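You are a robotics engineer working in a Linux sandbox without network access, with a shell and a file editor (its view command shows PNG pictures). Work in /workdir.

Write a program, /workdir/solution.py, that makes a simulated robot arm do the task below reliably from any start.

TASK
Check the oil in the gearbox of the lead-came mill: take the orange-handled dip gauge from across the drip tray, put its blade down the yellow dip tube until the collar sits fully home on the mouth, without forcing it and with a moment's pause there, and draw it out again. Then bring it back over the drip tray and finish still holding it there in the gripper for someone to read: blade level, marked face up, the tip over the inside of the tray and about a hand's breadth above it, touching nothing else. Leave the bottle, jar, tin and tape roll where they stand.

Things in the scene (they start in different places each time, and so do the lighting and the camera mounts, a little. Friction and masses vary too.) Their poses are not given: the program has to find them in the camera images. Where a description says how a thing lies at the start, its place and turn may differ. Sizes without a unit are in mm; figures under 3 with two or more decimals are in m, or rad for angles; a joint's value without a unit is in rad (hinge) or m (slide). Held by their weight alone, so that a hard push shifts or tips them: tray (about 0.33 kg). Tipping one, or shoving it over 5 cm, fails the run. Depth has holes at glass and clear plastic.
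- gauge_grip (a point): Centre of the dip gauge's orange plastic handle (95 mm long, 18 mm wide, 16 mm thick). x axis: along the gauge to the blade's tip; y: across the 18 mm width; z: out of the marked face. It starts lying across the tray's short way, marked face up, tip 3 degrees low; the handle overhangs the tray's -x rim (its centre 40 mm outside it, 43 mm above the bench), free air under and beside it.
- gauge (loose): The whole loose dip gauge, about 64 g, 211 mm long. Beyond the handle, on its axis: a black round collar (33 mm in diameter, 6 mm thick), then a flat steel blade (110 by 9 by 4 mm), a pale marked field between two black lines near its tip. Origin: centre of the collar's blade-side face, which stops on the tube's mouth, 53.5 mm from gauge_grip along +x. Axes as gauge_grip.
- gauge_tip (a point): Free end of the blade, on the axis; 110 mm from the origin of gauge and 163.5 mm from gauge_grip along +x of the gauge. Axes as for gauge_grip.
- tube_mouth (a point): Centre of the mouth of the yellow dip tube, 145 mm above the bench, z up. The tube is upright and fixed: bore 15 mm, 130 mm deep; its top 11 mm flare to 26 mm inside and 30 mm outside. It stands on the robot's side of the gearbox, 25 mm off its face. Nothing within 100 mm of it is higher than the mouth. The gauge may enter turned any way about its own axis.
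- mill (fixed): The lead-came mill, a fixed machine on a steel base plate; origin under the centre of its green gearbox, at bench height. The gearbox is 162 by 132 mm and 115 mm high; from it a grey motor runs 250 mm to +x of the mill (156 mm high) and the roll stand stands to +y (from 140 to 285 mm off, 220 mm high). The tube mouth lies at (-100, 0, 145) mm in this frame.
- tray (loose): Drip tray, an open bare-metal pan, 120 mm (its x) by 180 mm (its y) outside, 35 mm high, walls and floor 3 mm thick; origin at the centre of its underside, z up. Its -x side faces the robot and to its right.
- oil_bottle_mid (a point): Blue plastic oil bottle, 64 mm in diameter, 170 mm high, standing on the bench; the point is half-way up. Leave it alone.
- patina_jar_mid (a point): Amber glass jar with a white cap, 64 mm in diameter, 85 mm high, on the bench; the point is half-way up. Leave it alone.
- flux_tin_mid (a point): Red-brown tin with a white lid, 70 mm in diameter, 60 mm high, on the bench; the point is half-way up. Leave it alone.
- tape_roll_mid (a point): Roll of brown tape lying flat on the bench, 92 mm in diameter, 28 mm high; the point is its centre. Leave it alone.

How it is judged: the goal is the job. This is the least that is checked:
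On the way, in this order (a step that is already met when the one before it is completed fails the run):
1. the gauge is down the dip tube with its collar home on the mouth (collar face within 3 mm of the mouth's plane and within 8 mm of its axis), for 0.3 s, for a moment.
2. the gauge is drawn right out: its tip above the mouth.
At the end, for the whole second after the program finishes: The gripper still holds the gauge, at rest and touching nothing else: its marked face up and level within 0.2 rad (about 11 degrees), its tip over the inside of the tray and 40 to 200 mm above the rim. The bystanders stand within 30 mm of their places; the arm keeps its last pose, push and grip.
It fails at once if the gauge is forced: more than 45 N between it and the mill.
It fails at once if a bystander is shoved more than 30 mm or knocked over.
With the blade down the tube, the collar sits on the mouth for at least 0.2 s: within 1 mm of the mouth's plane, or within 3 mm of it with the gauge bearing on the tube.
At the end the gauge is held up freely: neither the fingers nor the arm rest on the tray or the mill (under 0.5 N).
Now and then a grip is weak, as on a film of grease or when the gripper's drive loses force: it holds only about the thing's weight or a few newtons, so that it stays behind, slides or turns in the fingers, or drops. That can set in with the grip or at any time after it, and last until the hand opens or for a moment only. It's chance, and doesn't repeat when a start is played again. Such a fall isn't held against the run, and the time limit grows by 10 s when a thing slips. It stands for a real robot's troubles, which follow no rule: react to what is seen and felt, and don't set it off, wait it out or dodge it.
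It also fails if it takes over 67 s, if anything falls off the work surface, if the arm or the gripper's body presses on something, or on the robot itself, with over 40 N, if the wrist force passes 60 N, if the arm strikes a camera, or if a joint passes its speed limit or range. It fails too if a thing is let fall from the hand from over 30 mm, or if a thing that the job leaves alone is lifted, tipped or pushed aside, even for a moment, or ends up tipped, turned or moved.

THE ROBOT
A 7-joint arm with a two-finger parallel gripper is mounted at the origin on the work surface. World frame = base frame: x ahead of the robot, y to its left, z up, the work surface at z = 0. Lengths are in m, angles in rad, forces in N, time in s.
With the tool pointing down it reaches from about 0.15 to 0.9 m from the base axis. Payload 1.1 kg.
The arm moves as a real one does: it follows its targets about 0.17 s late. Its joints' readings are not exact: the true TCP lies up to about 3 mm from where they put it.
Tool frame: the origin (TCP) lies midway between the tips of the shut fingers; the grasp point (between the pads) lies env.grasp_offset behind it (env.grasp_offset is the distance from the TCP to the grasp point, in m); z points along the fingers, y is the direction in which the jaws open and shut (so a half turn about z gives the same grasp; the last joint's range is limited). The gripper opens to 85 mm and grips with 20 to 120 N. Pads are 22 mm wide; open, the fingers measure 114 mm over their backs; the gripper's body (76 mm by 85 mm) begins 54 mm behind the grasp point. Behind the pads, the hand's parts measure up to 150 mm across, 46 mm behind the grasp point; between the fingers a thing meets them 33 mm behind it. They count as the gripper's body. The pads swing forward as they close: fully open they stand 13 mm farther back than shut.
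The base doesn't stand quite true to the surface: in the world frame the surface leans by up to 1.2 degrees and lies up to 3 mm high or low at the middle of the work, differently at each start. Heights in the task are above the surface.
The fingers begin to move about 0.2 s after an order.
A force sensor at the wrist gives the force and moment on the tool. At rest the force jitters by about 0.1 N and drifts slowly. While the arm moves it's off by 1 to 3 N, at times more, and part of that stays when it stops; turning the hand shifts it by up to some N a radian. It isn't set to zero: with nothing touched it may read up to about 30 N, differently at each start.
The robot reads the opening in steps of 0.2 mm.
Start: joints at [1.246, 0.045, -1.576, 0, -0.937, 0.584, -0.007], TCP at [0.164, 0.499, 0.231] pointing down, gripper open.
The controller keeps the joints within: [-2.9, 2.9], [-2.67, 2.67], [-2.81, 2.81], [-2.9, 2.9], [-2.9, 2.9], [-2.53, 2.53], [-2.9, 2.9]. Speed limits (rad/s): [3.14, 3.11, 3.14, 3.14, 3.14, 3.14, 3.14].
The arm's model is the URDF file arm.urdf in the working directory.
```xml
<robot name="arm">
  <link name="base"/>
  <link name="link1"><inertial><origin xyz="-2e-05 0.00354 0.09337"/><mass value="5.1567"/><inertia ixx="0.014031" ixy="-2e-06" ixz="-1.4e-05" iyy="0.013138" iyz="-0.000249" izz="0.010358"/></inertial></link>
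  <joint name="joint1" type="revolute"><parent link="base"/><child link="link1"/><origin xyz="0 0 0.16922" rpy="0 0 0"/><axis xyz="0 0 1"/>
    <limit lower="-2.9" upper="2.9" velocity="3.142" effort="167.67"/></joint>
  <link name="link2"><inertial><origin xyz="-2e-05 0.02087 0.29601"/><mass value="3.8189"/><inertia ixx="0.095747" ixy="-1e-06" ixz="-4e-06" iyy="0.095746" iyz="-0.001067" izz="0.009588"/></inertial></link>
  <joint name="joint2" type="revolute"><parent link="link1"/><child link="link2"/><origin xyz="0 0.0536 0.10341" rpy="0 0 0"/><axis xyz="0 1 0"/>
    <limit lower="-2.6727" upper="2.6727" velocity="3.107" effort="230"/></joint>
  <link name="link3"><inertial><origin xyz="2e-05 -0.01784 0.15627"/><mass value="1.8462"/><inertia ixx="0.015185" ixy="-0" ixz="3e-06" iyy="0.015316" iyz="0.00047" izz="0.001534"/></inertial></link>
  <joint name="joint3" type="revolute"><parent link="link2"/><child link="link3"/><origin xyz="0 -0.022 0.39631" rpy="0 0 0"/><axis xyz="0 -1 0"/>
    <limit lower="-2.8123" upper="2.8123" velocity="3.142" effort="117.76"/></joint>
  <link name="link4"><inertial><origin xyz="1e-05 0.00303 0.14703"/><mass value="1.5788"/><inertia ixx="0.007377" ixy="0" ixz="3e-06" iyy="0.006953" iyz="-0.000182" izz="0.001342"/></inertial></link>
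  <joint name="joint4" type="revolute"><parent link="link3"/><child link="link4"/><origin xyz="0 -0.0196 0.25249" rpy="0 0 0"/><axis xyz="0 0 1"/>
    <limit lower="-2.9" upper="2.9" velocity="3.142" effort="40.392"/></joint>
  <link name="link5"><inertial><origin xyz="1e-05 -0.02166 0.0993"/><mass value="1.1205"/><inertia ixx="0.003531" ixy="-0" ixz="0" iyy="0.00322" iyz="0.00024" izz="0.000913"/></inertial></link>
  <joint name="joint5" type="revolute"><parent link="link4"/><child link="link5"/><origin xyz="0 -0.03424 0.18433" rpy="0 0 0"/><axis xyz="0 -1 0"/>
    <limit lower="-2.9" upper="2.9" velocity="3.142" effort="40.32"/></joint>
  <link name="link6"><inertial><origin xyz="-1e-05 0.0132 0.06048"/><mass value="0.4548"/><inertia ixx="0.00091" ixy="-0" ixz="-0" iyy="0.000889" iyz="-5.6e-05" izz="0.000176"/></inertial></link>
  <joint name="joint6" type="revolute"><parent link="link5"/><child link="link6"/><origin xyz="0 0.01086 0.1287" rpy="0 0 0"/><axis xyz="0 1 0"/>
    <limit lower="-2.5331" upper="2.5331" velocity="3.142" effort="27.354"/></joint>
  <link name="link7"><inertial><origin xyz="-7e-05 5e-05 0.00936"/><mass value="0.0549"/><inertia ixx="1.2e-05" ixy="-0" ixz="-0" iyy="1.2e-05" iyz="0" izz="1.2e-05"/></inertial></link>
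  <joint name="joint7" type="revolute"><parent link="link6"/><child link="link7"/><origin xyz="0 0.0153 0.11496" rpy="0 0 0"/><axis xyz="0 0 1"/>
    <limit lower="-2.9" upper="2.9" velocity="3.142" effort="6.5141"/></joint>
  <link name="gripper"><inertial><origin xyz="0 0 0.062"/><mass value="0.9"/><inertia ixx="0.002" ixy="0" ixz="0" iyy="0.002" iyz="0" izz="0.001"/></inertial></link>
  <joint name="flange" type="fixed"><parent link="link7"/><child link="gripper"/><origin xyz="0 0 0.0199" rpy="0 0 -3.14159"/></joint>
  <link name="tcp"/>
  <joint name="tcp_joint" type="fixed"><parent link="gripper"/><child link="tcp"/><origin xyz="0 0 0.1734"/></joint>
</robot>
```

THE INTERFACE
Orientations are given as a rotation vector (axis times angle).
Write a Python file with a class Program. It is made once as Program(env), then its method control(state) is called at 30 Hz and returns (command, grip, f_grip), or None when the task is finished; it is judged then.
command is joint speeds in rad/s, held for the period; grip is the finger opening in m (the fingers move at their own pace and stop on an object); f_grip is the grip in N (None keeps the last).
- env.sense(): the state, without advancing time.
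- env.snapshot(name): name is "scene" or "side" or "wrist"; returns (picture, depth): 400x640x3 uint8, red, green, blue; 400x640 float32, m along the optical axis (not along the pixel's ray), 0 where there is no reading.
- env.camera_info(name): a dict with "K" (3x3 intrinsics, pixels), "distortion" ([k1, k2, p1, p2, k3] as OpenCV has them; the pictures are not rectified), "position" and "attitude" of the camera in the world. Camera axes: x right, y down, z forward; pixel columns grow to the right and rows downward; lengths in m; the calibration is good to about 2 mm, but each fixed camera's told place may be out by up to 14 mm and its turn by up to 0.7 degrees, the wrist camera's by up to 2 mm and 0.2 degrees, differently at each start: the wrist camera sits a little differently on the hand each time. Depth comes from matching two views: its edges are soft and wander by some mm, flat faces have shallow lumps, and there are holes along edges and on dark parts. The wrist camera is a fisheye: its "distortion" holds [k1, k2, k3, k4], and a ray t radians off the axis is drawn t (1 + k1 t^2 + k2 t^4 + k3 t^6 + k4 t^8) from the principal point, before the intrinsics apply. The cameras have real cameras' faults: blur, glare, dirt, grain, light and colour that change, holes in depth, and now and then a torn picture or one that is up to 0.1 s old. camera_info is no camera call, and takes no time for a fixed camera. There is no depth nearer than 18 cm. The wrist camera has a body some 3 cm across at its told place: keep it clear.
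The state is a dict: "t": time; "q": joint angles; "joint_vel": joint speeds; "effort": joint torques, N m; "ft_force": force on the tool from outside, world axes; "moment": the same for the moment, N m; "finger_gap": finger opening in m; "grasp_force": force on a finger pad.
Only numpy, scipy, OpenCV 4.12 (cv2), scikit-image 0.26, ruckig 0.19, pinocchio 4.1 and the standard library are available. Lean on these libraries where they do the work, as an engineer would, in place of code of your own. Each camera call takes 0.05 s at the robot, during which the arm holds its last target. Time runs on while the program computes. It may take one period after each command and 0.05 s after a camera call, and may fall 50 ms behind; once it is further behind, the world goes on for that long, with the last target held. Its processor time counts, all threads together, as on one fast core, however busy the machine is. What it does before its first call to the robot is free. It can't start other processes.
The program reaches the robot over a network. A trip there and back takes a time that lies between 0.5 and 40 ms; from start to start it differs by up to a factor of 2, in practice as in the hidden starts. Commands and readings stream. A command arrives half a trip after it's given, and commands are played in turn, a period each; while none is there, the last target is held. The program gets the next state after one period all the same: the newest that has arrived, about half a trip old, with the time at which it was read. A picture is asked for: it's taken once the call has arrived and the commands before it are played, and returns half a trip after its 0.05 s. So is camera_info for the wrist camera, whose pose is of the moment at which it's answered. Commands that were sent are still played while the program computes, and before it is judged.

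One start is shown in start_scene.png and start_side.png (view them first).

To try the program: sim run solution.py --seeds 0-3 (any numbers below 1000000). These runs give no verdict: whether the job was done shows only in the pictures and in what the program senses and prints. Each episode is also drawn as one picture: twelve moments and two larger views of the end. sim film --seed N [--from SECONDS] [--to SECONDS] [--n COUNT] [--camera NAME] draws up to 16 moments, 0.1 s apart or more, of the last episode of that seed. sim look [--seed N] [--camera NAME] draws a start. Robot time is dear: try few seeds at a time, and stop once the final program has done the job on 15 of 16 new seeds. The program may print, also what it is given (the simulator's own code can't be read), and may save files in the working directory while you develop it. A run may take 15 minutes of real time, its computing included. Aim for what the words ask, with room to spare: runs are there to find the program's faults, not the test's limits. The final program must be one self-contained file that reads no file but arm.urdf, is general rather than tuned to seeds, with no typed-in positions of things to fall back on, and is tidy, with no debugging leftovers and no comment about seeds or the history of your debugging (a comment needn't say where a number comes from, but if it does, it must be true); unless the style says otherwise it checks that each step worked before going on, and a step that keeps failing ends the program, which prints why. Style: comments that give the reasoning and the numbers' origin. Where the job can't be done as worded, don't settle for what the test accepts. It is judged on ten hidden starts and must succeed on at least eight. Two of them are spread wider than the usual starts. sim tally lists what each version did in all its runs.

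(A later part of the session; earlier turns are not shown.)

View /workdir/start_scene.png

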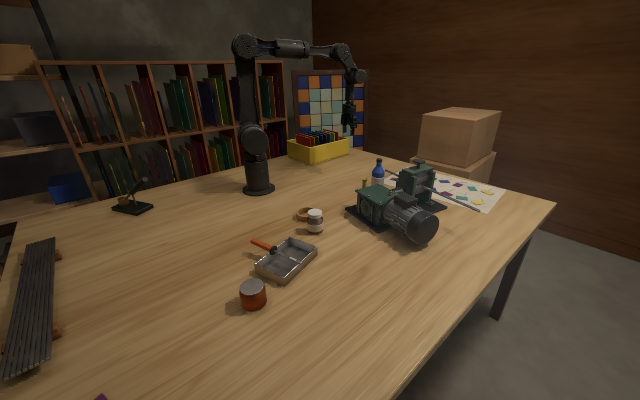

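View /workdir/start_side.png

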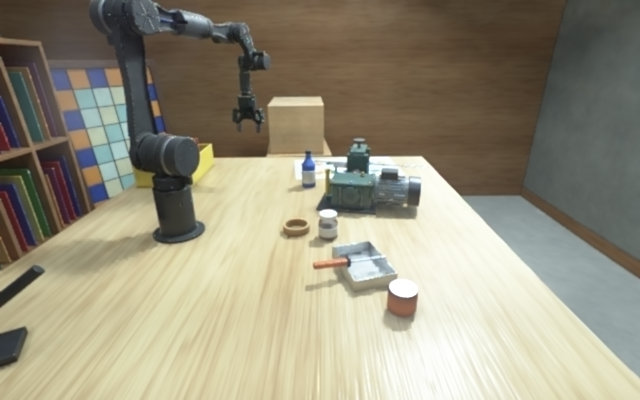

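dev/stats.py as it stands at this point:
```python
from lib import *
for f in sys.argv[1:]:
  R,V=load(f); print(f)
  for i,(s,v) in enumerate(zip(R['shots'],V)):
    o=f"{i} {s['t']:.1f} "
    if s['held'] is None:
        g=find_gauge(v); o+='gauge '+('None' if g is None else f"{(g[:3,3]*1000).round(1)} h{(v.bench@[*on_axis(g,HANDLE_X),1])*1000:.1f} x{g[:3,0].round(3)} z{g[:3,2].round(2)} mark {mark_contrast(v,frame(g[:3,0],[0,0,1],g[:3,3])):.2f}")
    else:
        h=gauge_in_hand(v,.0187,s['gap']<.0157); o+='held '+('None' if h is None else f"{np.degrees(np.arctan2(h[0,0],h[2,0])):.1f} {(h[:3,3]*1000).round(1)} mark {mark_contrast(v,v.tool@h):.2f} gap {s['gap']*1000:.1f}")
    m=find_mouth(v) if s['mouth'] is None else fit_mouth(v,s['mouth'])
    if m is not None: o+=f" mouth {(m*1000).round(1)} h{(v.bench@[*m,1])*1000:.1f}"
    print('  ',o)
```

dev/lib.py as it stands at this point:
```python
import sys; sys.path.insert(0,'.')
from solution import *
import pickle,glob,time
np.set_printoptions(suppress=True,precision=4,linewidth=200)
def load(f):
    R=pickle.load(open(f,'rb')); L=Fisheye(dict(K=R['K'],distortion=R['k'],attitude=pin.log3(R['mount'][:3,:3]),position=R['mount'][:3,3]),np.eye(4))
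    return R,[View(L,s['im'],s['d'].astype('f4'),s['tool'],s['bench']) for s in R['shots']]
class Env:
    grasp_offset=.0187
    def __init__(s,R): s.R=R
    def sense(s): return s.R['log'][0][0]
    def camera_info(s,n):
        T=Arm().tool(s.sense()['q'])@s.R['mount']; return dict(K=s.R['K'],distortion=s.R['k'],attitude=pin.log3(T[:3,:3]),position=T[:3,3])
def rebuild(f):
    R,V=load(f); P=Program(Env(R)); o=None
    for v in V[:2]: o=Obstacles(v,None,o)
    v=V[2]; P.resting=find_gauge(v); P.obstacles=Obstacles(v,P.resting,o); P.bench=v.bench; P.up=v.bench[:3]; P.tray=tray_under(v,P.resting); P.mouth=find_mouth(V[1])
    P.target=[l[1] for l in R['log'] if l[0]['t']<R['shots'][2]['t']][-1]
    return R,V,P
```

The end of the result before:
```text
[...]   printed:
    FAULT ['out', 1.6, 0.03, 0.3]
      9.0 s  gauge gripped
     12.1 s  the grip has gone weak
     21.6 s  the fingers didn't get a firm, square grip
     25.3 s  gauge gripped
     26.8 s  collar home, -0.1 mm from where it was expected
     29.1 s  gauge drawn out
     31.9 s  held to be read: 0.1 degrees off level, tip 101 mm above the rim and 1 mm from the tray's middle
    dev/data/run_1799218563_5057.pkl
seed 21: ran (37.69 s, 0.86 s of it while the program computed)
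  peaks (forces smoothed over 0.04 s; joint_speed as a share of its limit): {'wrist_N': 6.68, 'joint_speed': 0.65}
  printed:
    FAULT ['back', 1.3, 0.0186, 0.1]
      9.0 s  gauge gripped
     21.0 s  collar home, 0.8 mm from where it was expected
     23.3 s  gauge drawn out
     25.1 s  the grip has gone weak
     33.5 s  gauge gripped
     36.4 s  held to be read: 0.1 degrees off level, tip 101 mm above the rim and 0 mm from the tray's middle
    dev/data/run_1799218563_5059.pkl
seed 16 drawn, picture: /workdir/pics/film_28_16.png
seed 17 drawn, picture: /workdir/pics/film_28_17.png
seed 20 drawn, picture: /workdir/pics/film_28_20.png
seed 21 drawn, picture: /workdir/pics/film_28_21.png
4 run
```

```bash
cd /workdir; python dev/stats.py dev/data/run_1799218563_5056.pkl | sed -n 2,10p; cat > dev/t10.py <<'E'
from lib import *
R,V,P=rebuild('dev/data/run_1799218563_5059.pkl'); A=P.arm; up=P.up
pts=P.obstacles.tree.data.copy(); m0=P.mouth.copy(); t0=P.tray.copy(); g0=P.resting.copy(); q0=P.target.copy()
near_t=box_distance(to_local(t0,pts)[:,:2],TRAY_HALF)<.01
mill=pts[(pts[:,0]>m0[0]-.03)&(pts[:,1]>m0[1]-.17)&~near_t&(pts[:,1]<m0[1]+.35)]; tray=pts[near_t]
a,z=np.meshgrid(np.linspace(0,6.28,20),np.arange(0,.17,.008)); bottle=np.c_[.032*np.cos(a.ravel()),.032*np.sin(a.ravel()),z.ravel()]
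rng=np.random.default_rng(0); bad=0; shapes={}; tt=[]
def drain(g):
    n=0
    for v in g: n+=1; assert np.abs(v).max()<2.6,v
    return n*DT
for k in range(150):
    def mv(c,xy,ang): Rz=pin.exp3(np.array([0,0,ang])); return pose(Rz,np.r_[xy,c[2]]-Rz@c)
    M=mv(m0,[rng.uniform(.40,.70),rng.uniform(0,.38)],rng.uniform(-.6,.6))
    T=mv(t0[:3,3],[rng.uniform(.42,.72),rng.uniform(-.5,-.15)],rng.uniform(-.2,1.2)-np.arctan2(t0[1,0],t0[0,0]))
    P.mouth=to_world(M,m0); P.tray=T@t0; P.resting=T@g0; P.held=None; P.target=q0.copy(); P.turn=0; P.grip=.05
    O=np.vstack([to_world(M,mill),to_world(T,tray)])
    if cKDTree(to_world(M,mill)).query(to_world(T,tray))[0].min()<.02: continue
    while 1:
        c=np.r_[(P.mouth if k%2 else on_axis(P.resting,HANDLE_X))[:2]+rng.uniform(-.22,.22,2),0]
        if np.linalg.norm(O[:,:2]-c[:2],axis=1).min()>.05 and np.linalg.norm(c[:2]-P.mouth[:2])>.135 and np.linalg.norm(c[:2]-on_axis(P.resting,HANDLE_X)[:2])>.12: break
    P.obstacles.tree=cKDTree(np.vstack([O,bottle+c])); P.state=dict(P.state,finger_gap=.0167,grasp_force=80.,joint_vel=np.zeros(7))
    try:
        st='grasp'; roll,shape,op,q=P.plan_grasp(); key=(roll,round(np.degrees(shape[0])),*shape[1:]); shapes[key]=shapes.get(key,0)+1
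        if shape[0]>SLANT: continue
        t=drain(P.travel(q)); g=P.squared(P.resting,roll); G=P.grasp_pose(g,*shape); t+=drain(P.line(G,.2)); P.held=np.linalg.inv(G)@g; drain(P.line(shifted(G,LIFT*up),.15))
        st='tube'; t+=drain(P.travel(P.choose_side())); f=(P.aim()@P.held)[:3,2]; drain(P.line(P.over_tube(f,0),.1)); gap=P.obstacles.clearance(A.spheres(P.target,A.hand_spheres(.018))); drain(P.line(P.over_tube(f,BLADE+HOVER),.1))
        st='tray'; hand=A.hand_spheres(.018,P.held); o=[(c_+abs(a),q) for a in (0,.4,-.4,.8,-.8,1.3,-1.3,2,-2) for c_,q in [P.rate([P.over_tray(turned(P.tray[:3,0],up,a))],hand)]]
        t+=drain(P.travel(min(o,key=lambda x:x[0])[1])); tt.append((t,gap))
    except Exception as e: bad+=1; print(k,st,repr(e),P.mouth,P.tray[:2,3],P.tray[:2,0],c)
print(bad,shapes,np.percentile(tt,[0,10,50,100],axis=0))
E
python dev/t10.py; sed -n '1,75p' solution.py
```

```bash
cd /workdir; sed -n '/^class Program/,/# ---- the dip/p' solution.py; awk 'length>110' solution.py | wc -l; wc -l solution.py
```

```text
   0 0.1 gauge [482.3 392.7  12.1] h3.0 x[-0.111 -0.994  0.003] z[-0.99  0.11  0.01] mark 0.01 mouth [489.2 190.9 150.4] h145.6
   1 2.0 gauge [ 458.5 -300.1   38.6] h44.1 x[ 0.848  0.529 -0.039] z[ 0.09 -0.07  0.99] mark -0.01 mouth [492.5 190.1 150.5] h143.8
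   2 3.7 gauge [ 457.8 -303.6   39.1] h43.7 x[ 0.843  0.536 -0.043] z[ 0.54 -0.84 -0.01] mark 0.47 mouth [495.9 187.6 152.7] h144.7
   3 6.2 gauge [ 456.  -304.9   41.8] h44.8 x[ 0.842  0.539 -0.036] z[0.04 0.   1.  ] mark 0.49 mouth [496.  185.  153.8] h144.7
   4 10.4 held 49.8 [39.8  0.2 15.9] mark 0.52 gap 16.5 mouth [495.7 187.  151.5] h143.5
   5 13.0 held 50.0 [37.4  0.2 13.8] mark 0.61 gap 16.5 mouth [486.6 191.3 146.3] h138.3
   6 14.1 held 50.2 [36.8  0.4 13.9] mark 0.65 gap 16.5 mouth [486.8 190.5 146.7] h138.7
   7 23.3 held 50.2 [36.6  0.3 13.6] mark 0.73 gap 16.5 mouth [487.1 190.4 147. ] h139.0
   8 25.9 held 50.4 [39.1  0.2 16.2] mark 0.64 gap 18.6 mouth [495.  186.1 153.1] h145.1
16 tube Failure('there is no clear way for the arm') [0.4189 0.2758 0.144 ] [ 0.5385 -0.1943] [0.8954 0.445 ] [ 0.6268 -0.1065  0.    ]
1 {(0, 50, 0, 0): 138, (0, 70, 0, 0): 5, (0, 50, 0, 0.011): 1, (0, 50, 0.01, 0.014): 2, (0, 50, 0.01, 0.011): 1} [[ 6.2667  0.0264]
 [ 7.3333  0.0362]
 [ 8.2333  0.0367]
 [11.3     0.0375]]
"""Check the oil in the lead-came mill's gearbox with the dip gauge.

All measuring is done with the wrist camera, at rest. The handle is gripped at a slant, so that
the hand comes from above both when the gauge lies level and when it stands in the tube, and so
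that the camera looks along the blade. Over the tube, blade and mouth are measured in the same
picture, which cancels the errors of the joint readings and of the camera's mount. The collar is
seated by force. The gauge's place in the fingers is measured again at every stop; after a slip
it is gripped afresh, wherever it then is.

Units are m, rad, N, s. Poses are 4x4 matrices. "The task" is the task description.
"""
import os
from itertools import product

import cv2
import numpy as np
import pinocchio as pin
from scipy.interpolate import CubicSpline
from scipy.optimize import least_squares
from scipy.spatial import cKDTree

DT = 1 / 30

# Sizes from the task. Gauge frame: origin on the collar's blade side, x to the tip.
HANDLE_X = -0.0535
HANDLE_HALF = np.array([0.0475, 0.009, 0.008])
BLADE_HALF = np.array([0.055, 0.0045, 0.002])
BLADE = 0.110
COLLAR_RADIUS, COLLAR_THICK = 0.0165, 0.006
MOUTH_HEIGHT, GEARBOX_HEIGHT = 0.145, 0.115
TRAY_HALF = np.array([0.060, 0.090])
TRAY_HEIGHT = 0.035
MARK_LINES = np.array([0.065, 0.095])   # the black lines' x, measured in wrist pictures
MARK_CONTRAST = 0.22    # from close by they measured 0.4 or more, the other faces under 0.15
# The tube's wall in section, (radius, height above the mouth): up the bore, over the flare and
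# down the outside. The outside below the flare is not given: it takes the rim's 2 mm wall.
TUBE_SECTION = np.array([[7.5, -40], [7.5, -11], [13, 0], [15, 0], [9.5, -11], [9.5, -40]]) / 1000

# Angle between the fingers and the gauge's axis. At 50 degrees the handle's tail passes the
# finger links about 27 mm behind the grasp point, short of the 33 mm at which it would meet them.
SLANT = np.radians(50)
OPENING = 0.050         # 16 mm free on each side of the handle
GRIP_FORCE = 80.0       # the gauge's weight hangs some 6 cm ahead of the pads and tries to turn it
STANDOFF = 0.10         # from here the whole handle is beyond the depth camera's 18 cm blind zone
ARRIVAL = 0.060         # tip above the mouth on arriving: more than the handle can slide unnoticed
HOVER = 0.035           # the same when lined up; from here the blade hides none of the rim
READING_HEIGHT = 0.10   # a hand's breadth above the tray's rim
SEAT_FORCE = 6.0        # twice the sensor's error in motion, far below the 45 N that is forcing
TOUCH_FORCE = 5.0       # ends a slow move near things, for the same reasons
DWELL = 1.0             # the pause with the collar home
SEAT_WINDOW = 0.007     # the collar must be felt within this of where the pictures put the mouth
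LIFT = 0.06             # clears the tray's rim, and shows the blade against free air
MIN_GAP = 0.003         # the least planned gap to anything: the arm's own error
# The pads give up to 2.8 mm at GRIP_FORCE (measured), so the handle is first felt with a quarter
# of that. The limits part no handle, its 16 mm thickness, its 18 mm width, and a handle caught askew.
FEEL_FORCE = 20.0
EMPTY_GAP, SIDEWAYS_GAP, ASKEW_GAP = 0.010, 0.0166, 0.0182
TRIES = 4
MAX_STEPS = 20          # the job takes three if nothing goes wrong


class Failure(Exception):
    """A step keeps failing: the program ends."""


class Setback(Exception):
    """A step didn't work: the job goes on from the state it is in."""


class Slip(Setback):
    """The gauge has moved in the fingers or left them, or the grip has gone weak."""


# ---------------------------------------------------------------------------------- geometry
```

```text
class Program:
    """The job is a generator that yields one period's joint speeds at a time."""

    def __init__(self, env):
        self.env, self.arm = env, Arm()
        self.state = env.sense()
        self.target = np.array(self.state["q"], float)      # the sum of the speeds commanded
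        self.lens = Fisheye(env.camera_info("wrist"), self.arm.tool(self.target))
        self.grip, self.squeeze = 0.085, GRIP_FORCE
        self.bench = self.up = self.obstacles = self.mouth = self.tray = None
        self.resting = None     # the gauge's pose where it lies or stands, if that is known
        self.held = None        # its pose in the tool frame, while the fingers have it
        self.picked_at = None   # the tool's pose when they took it, if it can go back there
        self.regrip = False     # the present grip won't do
        self.sideways = False   # the jaws are on the handle's 16 mm thickness
        self.turn = 0.0         # about its axis, to bring the marked face to the camera; None: unknown
        self.quarter_turn = np.pi / 2       # what that turn is if the jaws are sideways
        self.dipped = False
        self.job = self.run()

    def control(self, state):
        self.state = state
        try:
            return next(self.job), self.grip, self.squeeze
        except StopIteration:
            return None
        except Failure as failure:
            self.say(f"giving up: {failure}")
            return None

    def say(self, text):
        print(f"{self.state['t']:5.1f} s  {text}")

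    def run(self):
        """Take the step that the state calls for, until the gauge is held up to be read."""
        yield from self.survey()
        trouble = "no grip would do"
        for _ in range(MAX_STEPS):
            try:
                if self.held is None:
                    yield from self.pick()
                elif self.regrip:
                    yield from self.put_down()
                elif not self.dipped or self.turn or self.in_tube():
                    yield from self.dip()
                else:
                    yield from self.present()
                    return
            except Setback as setback:
                trouble = str(setback)
                self.say(trouble)
                if isinstance(setback, Slip):
                    yield from self.take_stock()
        raise Failure(f"too many setbacks, the last: {trouble}")

    # ---- feeling

    def tool(self):
        return self.arm.tool(np.array(self.state["q"], float))

    def aim(self):
        """The tool pose last commanded."""
        return self.arm.tool(self.target)

    def force(self):
        return np.array(self.state["ft_force"], float)

    def rest_force(self):
        """The force sensor's zero for this posture."""
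        readings = []
        for _ in range(4):
            yield from self.wait(DT)
            readings.append(self.force())
        return np.mean(readings, axis=0)

    def grip_trouble(self):
        """What the fingers feel to be wrong, if anything. A grip known to be bad is only
        watched for the gauge's leaving."""
        if self.held is None:
            return None
        if self.state["finger_gap"] < EMPTY_GAP:
            return "the gauge has left the fingers"
        if not self.regrip and self.state["grasp_force"] < GRIP_FORCE / 3:
            return "the grip has gone weak"
        return None

    def check_grip(self):
        trouble = self.grip_trouble()
        if trouble:
            raise Slip(trouble)

    def in_tube(self):
        """Whether the held gauge's tip is in the tube, or just entering it."""
        tip = on_axis(self.aim() @ self.held, BLADE) - self.mouth
        return tip @ self.up < 0.005 and np.linalg.norm(np.cross(tip, self.up)) < 0.012

    def near_pick(self):
        """Whether the hand is still on the short lift from where it took the gauge."""
        if self.picked_at is None:
            return False
        way = np.linalg.inv(self.picked_at) @ self.aim()
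        return np.linalg.norm(way[:3, 3]) < LIFT + 0.01 and np.linalg.norm(pin.log3(way[:3, :3])) < 0.1

    # ---- moving

    def step(self, q):
        speeds, self.target = (q - self.target) / DT, q
        yield speeds

    def wait(self, seconds):
        for _ in range(round(seconds / DT)):
            yield np.zeros(7)

    def settle(self):
        """Let the arm catch up (0.17 s) and stand long enough for a stale picture (0.1 s)."""
        yield from self.wait(0.3)
        for _ in range(15):
            if np.abs(self.state["joint_vel"]).max() < 0.01:
                break
            yield from self.wait(DT)
        yield from self.wait(0.1)

    def follow(self, path, speed, touch=np.inf):
        """Run along a joint path with a minimum-jerk time law. False if a change of force of
        `touch` ended it. Trouble with the grip brakes it on the path, so as not to fling the gauge."""
        # The speed limit holds for the TCP and for where the held gauge's tip would be.
        points = np.array([to_world(self.arm.tool(q), np.array([[0, 0, 0], [0.12, 0, 0.09]])) for q in path])
        lengths = np.linalg.norm(np.diff(points, axis=0), axis=2)
        # The law's top speed is 1.875 times its mean, its top acceleration 5.77 way / time^2.
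        # Joints are held to 2.1 of their 3.1 rad/s, the acceleration to 2 m/s^2.
        times = np.maximum(lengths.max(axis=1) / speed, np.abs(np.diff(path, axis=0)).max(axis=1) / 2.1)
        times = np.cumsum([0, *(times + 1e-6)])
        duration = max(1.875 * times[-1], np.sqrt(5.77 * lengths.sum(axis=0).max() / 2.0), 0.25)
        spline = CubicSpline(times / times[-1], path)
        u, rate, trouble, zero = 0.0, 1.0, None, self.force()
        while u < 1 and rate > 0:
            if np.linalg.norm(self.force() - zero) > touch:
                # Take back the target's lead over the arm, which would go on pressing.
                for q in np.linspace(self.target, np.array(self.state["q"], float), 4)[1:]:
                    yield from self.step(q)
                return False
            trouble = trouble or self.grip_trouble()
            if trouble:
                rate -= 0.125
            u = min(1.0, u + rate * DT / duration)
            yield from self.step(spline(u ** 3 * (10 - 15 * u + 6 * u * u)))
        if trouble:
            raise Slip(trouble)
        return True

    def line(self, goal, speed, touch=np.inf):
        """Move the tool straight to a pose."""
        start, path = self.aim(), [self.target]
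        turn = pin.log3(goal[:3, :3] @ start[:3, :3].T)
        for u in np.linspace(0, 1, 9)[1:]:
            between = pose(pin.exp3(u * turn) @ start[:3, :3], (1 - u) * start[:3, 3] + u * goal[:3, 3])
            path.append(self.arm.track(between, path[-1]))
            if path[-1] is None:
                raise Setback("a straight move would leave the arm's range")
        return (yield from self.follow(np.array(path), speed, touch))

    def clearance(self, path):
        hand = self.arm.hand_spheres(self.grip if self.held is None else 0.018, self.held)
        spheres = np.vstack([self.arm.spheres(q, hand) for q in path])
        gap = self.obstacles.clearance(spheres)
        if self.held is None and self.resting is not None:
            gap = min(gap, (gauge_distance(to_local(self.resting, spheres[:, :3])) - spheres[:, 3]).min())
        return gap

    def travel(self, goal):
        """Go to joints `goal` along the lowest arch that keeps 3 cm from everything, or as
        much as the two ends do."""
        start, u = self.target, np.linspace(0, 1, 31)[:, None]
        path = start + u * (goal - start)
        wanted, best = min(0.03, self.clearance([start, goal]) - 0.003), self.clearance(path)
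        for rise in (0.06, 0.12, 0.2, 0.3):
            if best >= wanted:
                break
            a, b = (self.arm.track(shifted(self.arm.tool(q), rise * self.up), q) for q in (start, goal))
            if a is not None and b is not None:
                arch = (1 - u) ** 3 * start + 3 * u * (1 - u) * ((1 - u) * a + u * b) + u ** 3 * goal
                gap = self.clearance(arch)
                if gap > best:
                    path, best = arch, gap
        if best < min(wanted, 0.01):
            raise Failure("there is no clear way for the arm")
        yield from self.follow(path, 0.9 if self.held is None else 0.6)
        yield from self.settle()

    def rate(self, poses, hand, least=MIN_GAP):
        """(cost, joints at the first pose) for working through some tool poses. Short ways, room
        to spare and a bent elbow are cheap. It is inf if they are out of reach or blocked, or leave
        the last joint under 0.3 rad for corrections."""
        path = [self.arm.solve(poses[0])]
        for T in poses[1:]:
            path.append(None if path[-1] is None else self.arm.track(T, path[-1]))
        if path[-1] is None:
            return np.inf, None
        gap = self.obstacles.clearance(np.vstack([self.arm.spheres(q, hand) for q in path]))
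        path = np.array(path)
        if gap < least or np.abs(path[:, 6]).max() > self.arm.LIMIT[6] - 0.3:
            return np.inf, None
        return (0.3 * np.abs(path[0] - self.target).max() + 60 * (0.05 - gap)
                + 2 * max(0, path[:, 2].max() + 1.0) + 2 * max(0, np.abs(path[:, 6]).max() - 2.2)), path[0]

    # ---- looking

    def look(self, own_bench=False):
        picture, depth = self.env.snapshot("wrist")
        self.state = self.env.sense()
        return View(self.lens, picture, depth, self.tool(), None if own_bench else self.bench)

    def overviews(self, first=()):
        """Joints that hold the camera 0.55 m up, looking straight down, at (bearing, reach). Two
        cover the arm's front; the others are for when something is hidden from those."""
        for bearing, reach in (*first, (0.15, 0.42), (-0.6, 0.45), (-0.2, 0.36), (0.15, 0.7), (-0.5, 0.7)):
            out = np.array([np.cos(bearing), np.sin(bearing), 0])
            camera = frame(np.cross(out, [0, 0, 1]), [0, 0, -1], reach * out + [0, 0, 0.55])
            q = self.arm.solve(camera @ np.linalg.inv(self.lens.mount))
            if q is not None:
                yield q

    def survey(self):
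        """Find the bench, the tube, the gauge and the tray under it, and map what stands about."""
        view = self.look(own_bench=True)
        self.up, self.obstacles = view.bench[:3], Obstacles(view, None, None)
        for stop, q in enumerate(self.overviews()):
            yield from self.travel(q)
            for _ in range(1 if stop == 0 else 2):
                view = self.look(own_bench=True)
                if self.mouth is None:
                    self.mouth = find_mouth(view)
                if stop > 0 and self.tray is None:
                    self.resting = find_gauge(view)
                    if self.resting is not None:        # it starts marked face up
                        self.resting = frame(self.resting[:3, 0], view.bench[:3], self.resting[:3, 3])
                        self.tray = tray_under(view, self.resting)
                found = {"tube": self.mouth, "gauge": self.resting, "tray": self.tray}
                missing = [name for name in found if found[name] is None]
                if not missing:
                    break
            self.bench, self.up = view.bench, view.bench[:3]
            self.obstacles = Obstacles(view, self.resting, self.obstacles)
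            if not missing:
                return
        raise Failure("can't find the " + ", ".join(missing))

    def search(self):
        """Find a lost gauge, looking first from above where the hand is."""
        x, y = self.tool()[:2, 3]
        facing = self.tool()[:3, 0] - self.tool()[:3, 2]
        for q in self.overviews(first=[(np.arctan2(y, x), np.clip(np.hypot(x, y) - 0.05, 0.36, 0.65))]):
            yield from self.travel(q)
            for _ in range(2):
                view = self.look(own_bench=True)
                if handle_over_mouth(view, self.mouth):
                    self.resting = frame(-self.up, facing, self.mouth)
                    return
                self.resting = find_gauge(view)
                if self.resting is not None:
                    self.obstacles = Obstacles(view, self.resting, self.obstacles)
                    return
                yield from self.wait(0.1)
        raise Failure("can't find the gauge again")

    def measure_grip(self, tolerance=0.004):
        """Measure the gauge's place in the fingers and return the view. If its tip has moved by
        more than `tolerance` in two pictures, it has slipped. The scatter is under 1 mm across
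        the blade but up to 3 mm along it, so that direction counts half."""
        previous = None
        for _ in range(TRIES):
            self.check_grip()
            view = self.look()
            held = gauge_in_hand(view, self.env.grasp_offset, self.sideways)
            if held is not None:
                tip = on_axis(held, BLADE)
                moved = np.linalg.norm((to_local(self.held, tip) - [BLADE, 0, 0]) * [0.5, 1, 1])
                confirmed = previous is not None and np.linalg.norm(tip - previous) < 0.004
                if moved < tolerance or confirmed:
                    self.held = held
                    if moved >= tolerance and not self.regrip:
                        raise Slip("the gauge has moved in the fingers")
                    return view
                previous = tip
            yield from self.wait(0.1)
        # In shadow the blade may give no depth; then the colour picture has to vouch for the grip.
        if previous is None and collar_in_place(view, view.tool @ self.held):
            return view
        raise Slip("the blade isn't to be seen in the fingers")

    def check_face(self, view):
        """After a fall: see which way the gauge must turn for its marked face to face the camera."""
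        if self.turn is not None:
            return
        self.turn = self.quarter_turn if self.sideways else np.pi
        for _ in range(0 if self.sideways else 3):
            if mark_contrast(view, view.tool @ self.held) > MARK_CONTRAST:
                self.turn = 0.0
                return
            yield from self.wait(0.1)
            view = self.look()
        self.say("the marked face is turned away: the gauge will be gripped afresh in the tube")

    # ---- taking the gauge

    def is_standing(self, gauge):
        return gauge[:3, 0] @ self.up < -0.95 and np.linalg.norm(gauge[:3, 3] - self.mouth) < 0.015

    def squared(self, gauge, roll):
        """The gauge's frame with z to the side the hand comes from, `roll` from the first choice.
        A lying gauge is taken by its uppermost face; a slope under 0.1 rad is the fit's scatter."""
        axis, side = gauge[:3, 0], gauge[:3, 2]
        if axis @ self.up > -0.7:
            side, level = face_towards(gauge, self.up), frame(axis, self.up, 0)[:3, 2]
            side = level if angle_between(side, level) < 0.1 else side
        return frame(axis, turned(side, axis, roll), gauge[:3, 3])

    def grasp_pose(self, gauge, slant=SLANT, along=0.0, out=0.0):
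        """The tool pose with the grasp point `along` ahead of the handle's centre and `out` above it."""
        fingers = np.cos(slant) * gauge[:3, 0] - np.sin(slant) * gauge[:3, 2]
        camera_side = np.sin(slant) * gauge[:3, 0] + np.cos(slant) * gauge[:3, 2]
        point = on_axis(gauge, HANDLE_X + along) + out * gauge[:3, 2]
        return frame(camera_side, fingers, point + self.env.grasp_offset * fingers)

    def plan_grasp(self):
        """(roll, (slant, along, out), opening, joints at the stand-off) for the resting gauge: the
        plain grasp if there is room, else the least changed that keeps off the bench and the rest."""
        rolls = {0: 0, np.pi / 2: 6, -np.pi / 2: 6, np.pi: 6}       # choice: cost
        slants = {SLANT: 0, np.radians(70): 2, np.radians(90): 2.5, np.radians(110): 3}
        choices = product(rolls, slants, (0, 0.01, -0.015, -0.03), (0, 0.004, 0.008, 0.011, 0.014), (OPENING, 0.034))
        choices = sorted((rolls[roll] + slants[slant] + 20 * abs(along) + 50 * out + 30 * (OPENING - opening),
                          roll, (slant, along, out), opening) for roll, slant, along, out, opening in choices)
        best, best_cost = None, np.inf
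        for cost, roll, shape, opening in choices:
            if cost >= best_cost:
                break
            grasp = self.grasp_pose(self.squared(self.resting, roll), *shape)
            poses = [shifted(grasp, -back * grasp[:3, 2]) for back in (STANDOFF, 0.05, 0.02, 0)]
            hand = self.arm.hand_spheres(opening)
            spheres = np.vstack([placed(T, hand) for T in poses])
            if self.obstacles.above_bench(spheres) < MIN_GAP:
                continue
            gap = self.obstacles.from_things(spheres)
            cost += 200 * max(0, 0.010 - gap)
            if gap > MIN_GAP and cost < best_cost:
                q = self.rate(poses, hand)[1]
                if q is not None:
                    best, best_cost = (roll, shape, opening, q), cost
        if best is None:
            self.resting = None
            raise Setback("there is no room to grip the gauge where it lies")
        return best

    def inspect_flank(self, back_to):
        """For a gauge lying on its edge: look at one flank from 45 degrees to learn which is marked."""
        options = []
        for side in (1, -1):
            grasp = self.grasp_pose(self.squared(self.resting, side * np.pi / 4))
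            standoff = shifted(grasp, -STANDOFF * grasp[:3, 2])
            options.append((*self.rate([standoff], self.arm.hand_spheres(self.grip), least=0.015), side))
        _, q, side = min(options, key=lambda option: option[0])
        if q is None:           # no room: the turn is guessed, and checked once the gauge is drawn out
            return
        yield from self.travel(q)
        marked = False
        for _ in range(2):
            view = self.look(own_bench=True)
            gauge = find_gauge(view)
            flank = self.squared(self.resting if gauge is None else gauge, side * np.pi / 2)
            marked = marked or mark_contrast(view, flank) > MARK_CONTRAST
        self.quarter_turn = (side if marked else -side) * np.pi / 2
        yield from self.travel(back_to)

    def look_closely(self):
        """Correct the resting pose from the stand-off. Returns whether the gauge lies on its edge."""
        expected, self.resting = self.resting, None
        for _ in range(TRIES):
            gauge = find_gauge(self.look(own_bench=True))
            if gauge is not None:
                break
            yield from self.wait(0.1)
        else:
            raise Setback("the gauge isn't where it was expected")
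        # Of the handle's four faces, keep to the one the plan was made for.
        face = face_towards(gauge, expected[:3, 2])
        standing = self.is_standing(gauge)
        axis = -self.up if standing else gauge[:3, 0]
        self.resting = frame(axis, face, on_axis(gauge, HANDLE_X) - HANDLE_X * axis)
        if (np.linalg.norm(on_axis(gauge, HANDLE_X) - on_axis(expected, HANDLE_X)) > 0.012
                or angle_between(axis, expected[:3, 0]) > 0.12 or angle_between(face, expected[:3, 2]) > 0.3):
            raise Setback("the gauge lies otherwise than the grasp was planned for")
        return not standing and abs(gauge[:3, 1] @ self.up) > abs(gauge[:3, 2] @ self.up)

    def close_fingers(self):
        """Feel the handle's width, then grip it. Returns whether the grip is square and firm."""
        self.grip, self.squeeze = 0.0, FEEL_FORCE
        yield from self.wait(0.7)
        for _ in range(20):
            gap = self.state["finger_gap"]
            yield from self.wait(2 * DT)
            if abs(gap - self.state["finger_gap"]) < 0.0003:
                break
        self.sideways, self.squeeze = gap < SIDEWAYS_GAP, GRIP_FORCE
        yield from self.wait(0.4)
        return EMPTY_GAP < self.state["finger_gap"] < ASKEW_GAP and self.state["grasp_force"] > GRIP_FORCE / 2

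    def pick(self):
        """Look at the gauge from close by, grip it, and lift it unless it stands in the tube."""
        if self.resting is None:
            yield from self.search()
        roll, shape, self.grip, q = self.plan_grasp()
        yield from self.travel(q)
        on_edge = yield from self.look_closely()
        if on_edge and self.turn is None:
            yield from self.inspect_flank(q)
        if roll:
            self.turn = None
        gauge = self.squared(self.resting, roll)
        grasp = self.grasp_pose(gauge, *shape)
        yield from self.line(shifted(grasp, -0.03 * grasp[:3, 2]), 0.2)
        if not (yield from self.line(grasp, 0.06, TOUCH_FORCE)):
            yield from self.back_off()
            self.resting = None
            raise Setback("the hand touched something on its way to the handle")
        yield from self.wait(0.1)
        if not (yield from self.close_fingers()):
            yield from self.release(self.resting)
            raise Setback("the fingers didn't get a firm, square grip")
        self.held, self.picked_at = np.linalg.inv(self.tool()) @ gauge, None
        self.say("gauge gripped")
        if self.is_standing(gauge):
            # It rests on the mouth, so it gives that height free of the arm's error in this posture.
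            self.mouth = self.mouth + self.up * ((gauge[:3, 3] - self.mouth) @ self.up)
            return
        # With a steeper grip the blade is inside the depth camera's blind zone, so that one only
        # serves to move the gauge to where there is room for the plain one.
        self.regrip = shape[0] > SLANT
        if not self.regrip:
            self.picked_at = self.aim()
        if not (yield from self.line(shifted(self.aim(), LIFT * self.up), 0.15, 3 * TOUCH_FORCE)):
            raise Slip("the gauge is caught on something")
        yield from self.settle()
        if not self.regrip:
            # Closing squares and centres the gauge, so this first comparison is a looser one.
            view = yield from self.measure_grip(tolerance=0.012)
            yield from self.check_face(view)

    # ---- giving it up for a new grip

    def take_stock(self):
        """After a slip: is the gauge still in the fingers, and if not, where will it be?"""
        self.regrip = True
        yield from self.settle()
        if self.state["finger_gap"] > EMPTY_GAP:
            return
        if self.in_tube():
            yield from self.release(frame(-self.up, (self.tool() @ self.held)[:3, 2], self.mouth))
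        else:
            self.resting = self.resting if self.near_pick() else None
            self.held, self.regrip, self.turn, self.grip = None, False, None, OPENING
            yield from self.wait(0.3)

    def back_off(self):
        yield from self.line(shifted(self.aim(), -STANDOFF * self.aim()[:3, 2]), 0.2)

    def release(self, resting):
        self.resting, self.held, self.regrip, self.turn = resting, None, False, None
        self.grip = min(OPENING, max(self.state["finger_gap"], 0.018) + 0.022)
        yield from self.wait(0.6)
        yield from self.back_off()

    def lay(self, down, resting):
        """Lower the tool to `down`, or until the gauge bears on something, and let go. A touch
        counts only if it is still felt at rest, since the sensor errs in motion."""
        zero = yield from self.rest_force()
        for _ in range(TRIES):
            arrived = yield from self.line(down, 0.04, TOUCH_FORCE)
            yield from self.wait(0.3)
            if arrived or (self.force() - zero) @ self.up > TOUCH_FORCE / 2:
                break
        yield from self.release(resting)

    def put_down(self):
        """Rest the gauge where it was just taken from, or in the tube if it hangs tip down, or
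        else across the tray; then let go of it."""
        if not self.in_tube() and self.near_pick():
            yield from self.lay(self.picked_at, self.resting)
            return
        hanging = self.in_tube()
        if not hanging:
            try:
                yield from self.measure_grip()
                # At under 30 degrees to the fingers, laying it level would put the hand on the bench.
                hanging = (self.tool() @ self.held)[:3, 0] @ self.up < -0.7 or self.held[0, 0] < 0.5
            except Slip:
                self.check_grip()       # unseen but still held: go by where it last was
        if hanging:
            yield from self.dip()
            return
        options, hand = [], self.arm.hand_spheres(OPENING)
        for k, shift in product((1, -1), (0, 0.05, -0.05)):
            # As at the start: 3 degrees tip down, the handle's centre 40 mm outside the rim and 8 mm above it.
            axis = unit(k * self.tray[:3, 0] - np.tan(np.radians(3)) * self.up)
            handle = to_world(self.tray, np.array([-k * (TRAY_HALF[0] + 0.04), shift, 0.008]))
            resting = frame(axis, self.up, handle - HANDLE_X * axis)
            down, grasp = resting @ np.linalg.inv(self.held), self.grasp_pose(resting)
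            cost, q = self.rate([shifted(down, LIFT * self.up), down], hand)
            cost += self.rate([shifted(grasp, -STANDOFF * grasp[:3, 2]), grasp], hand)[0]
            options.append((cost + 10 * abs(shift), q, resting, down))
        cost, q, resting, down = min(options, key=lambda option: option[0])
        if not np.isfinite(cost):
            raise Failure("there is no room to lay the gauge on the tray")
        yield from self.travel(q)
        yield from self.lay(shifted(down, -0.002 * self.up), resting)

    # ---- the dip
16
1206 solution.py
```

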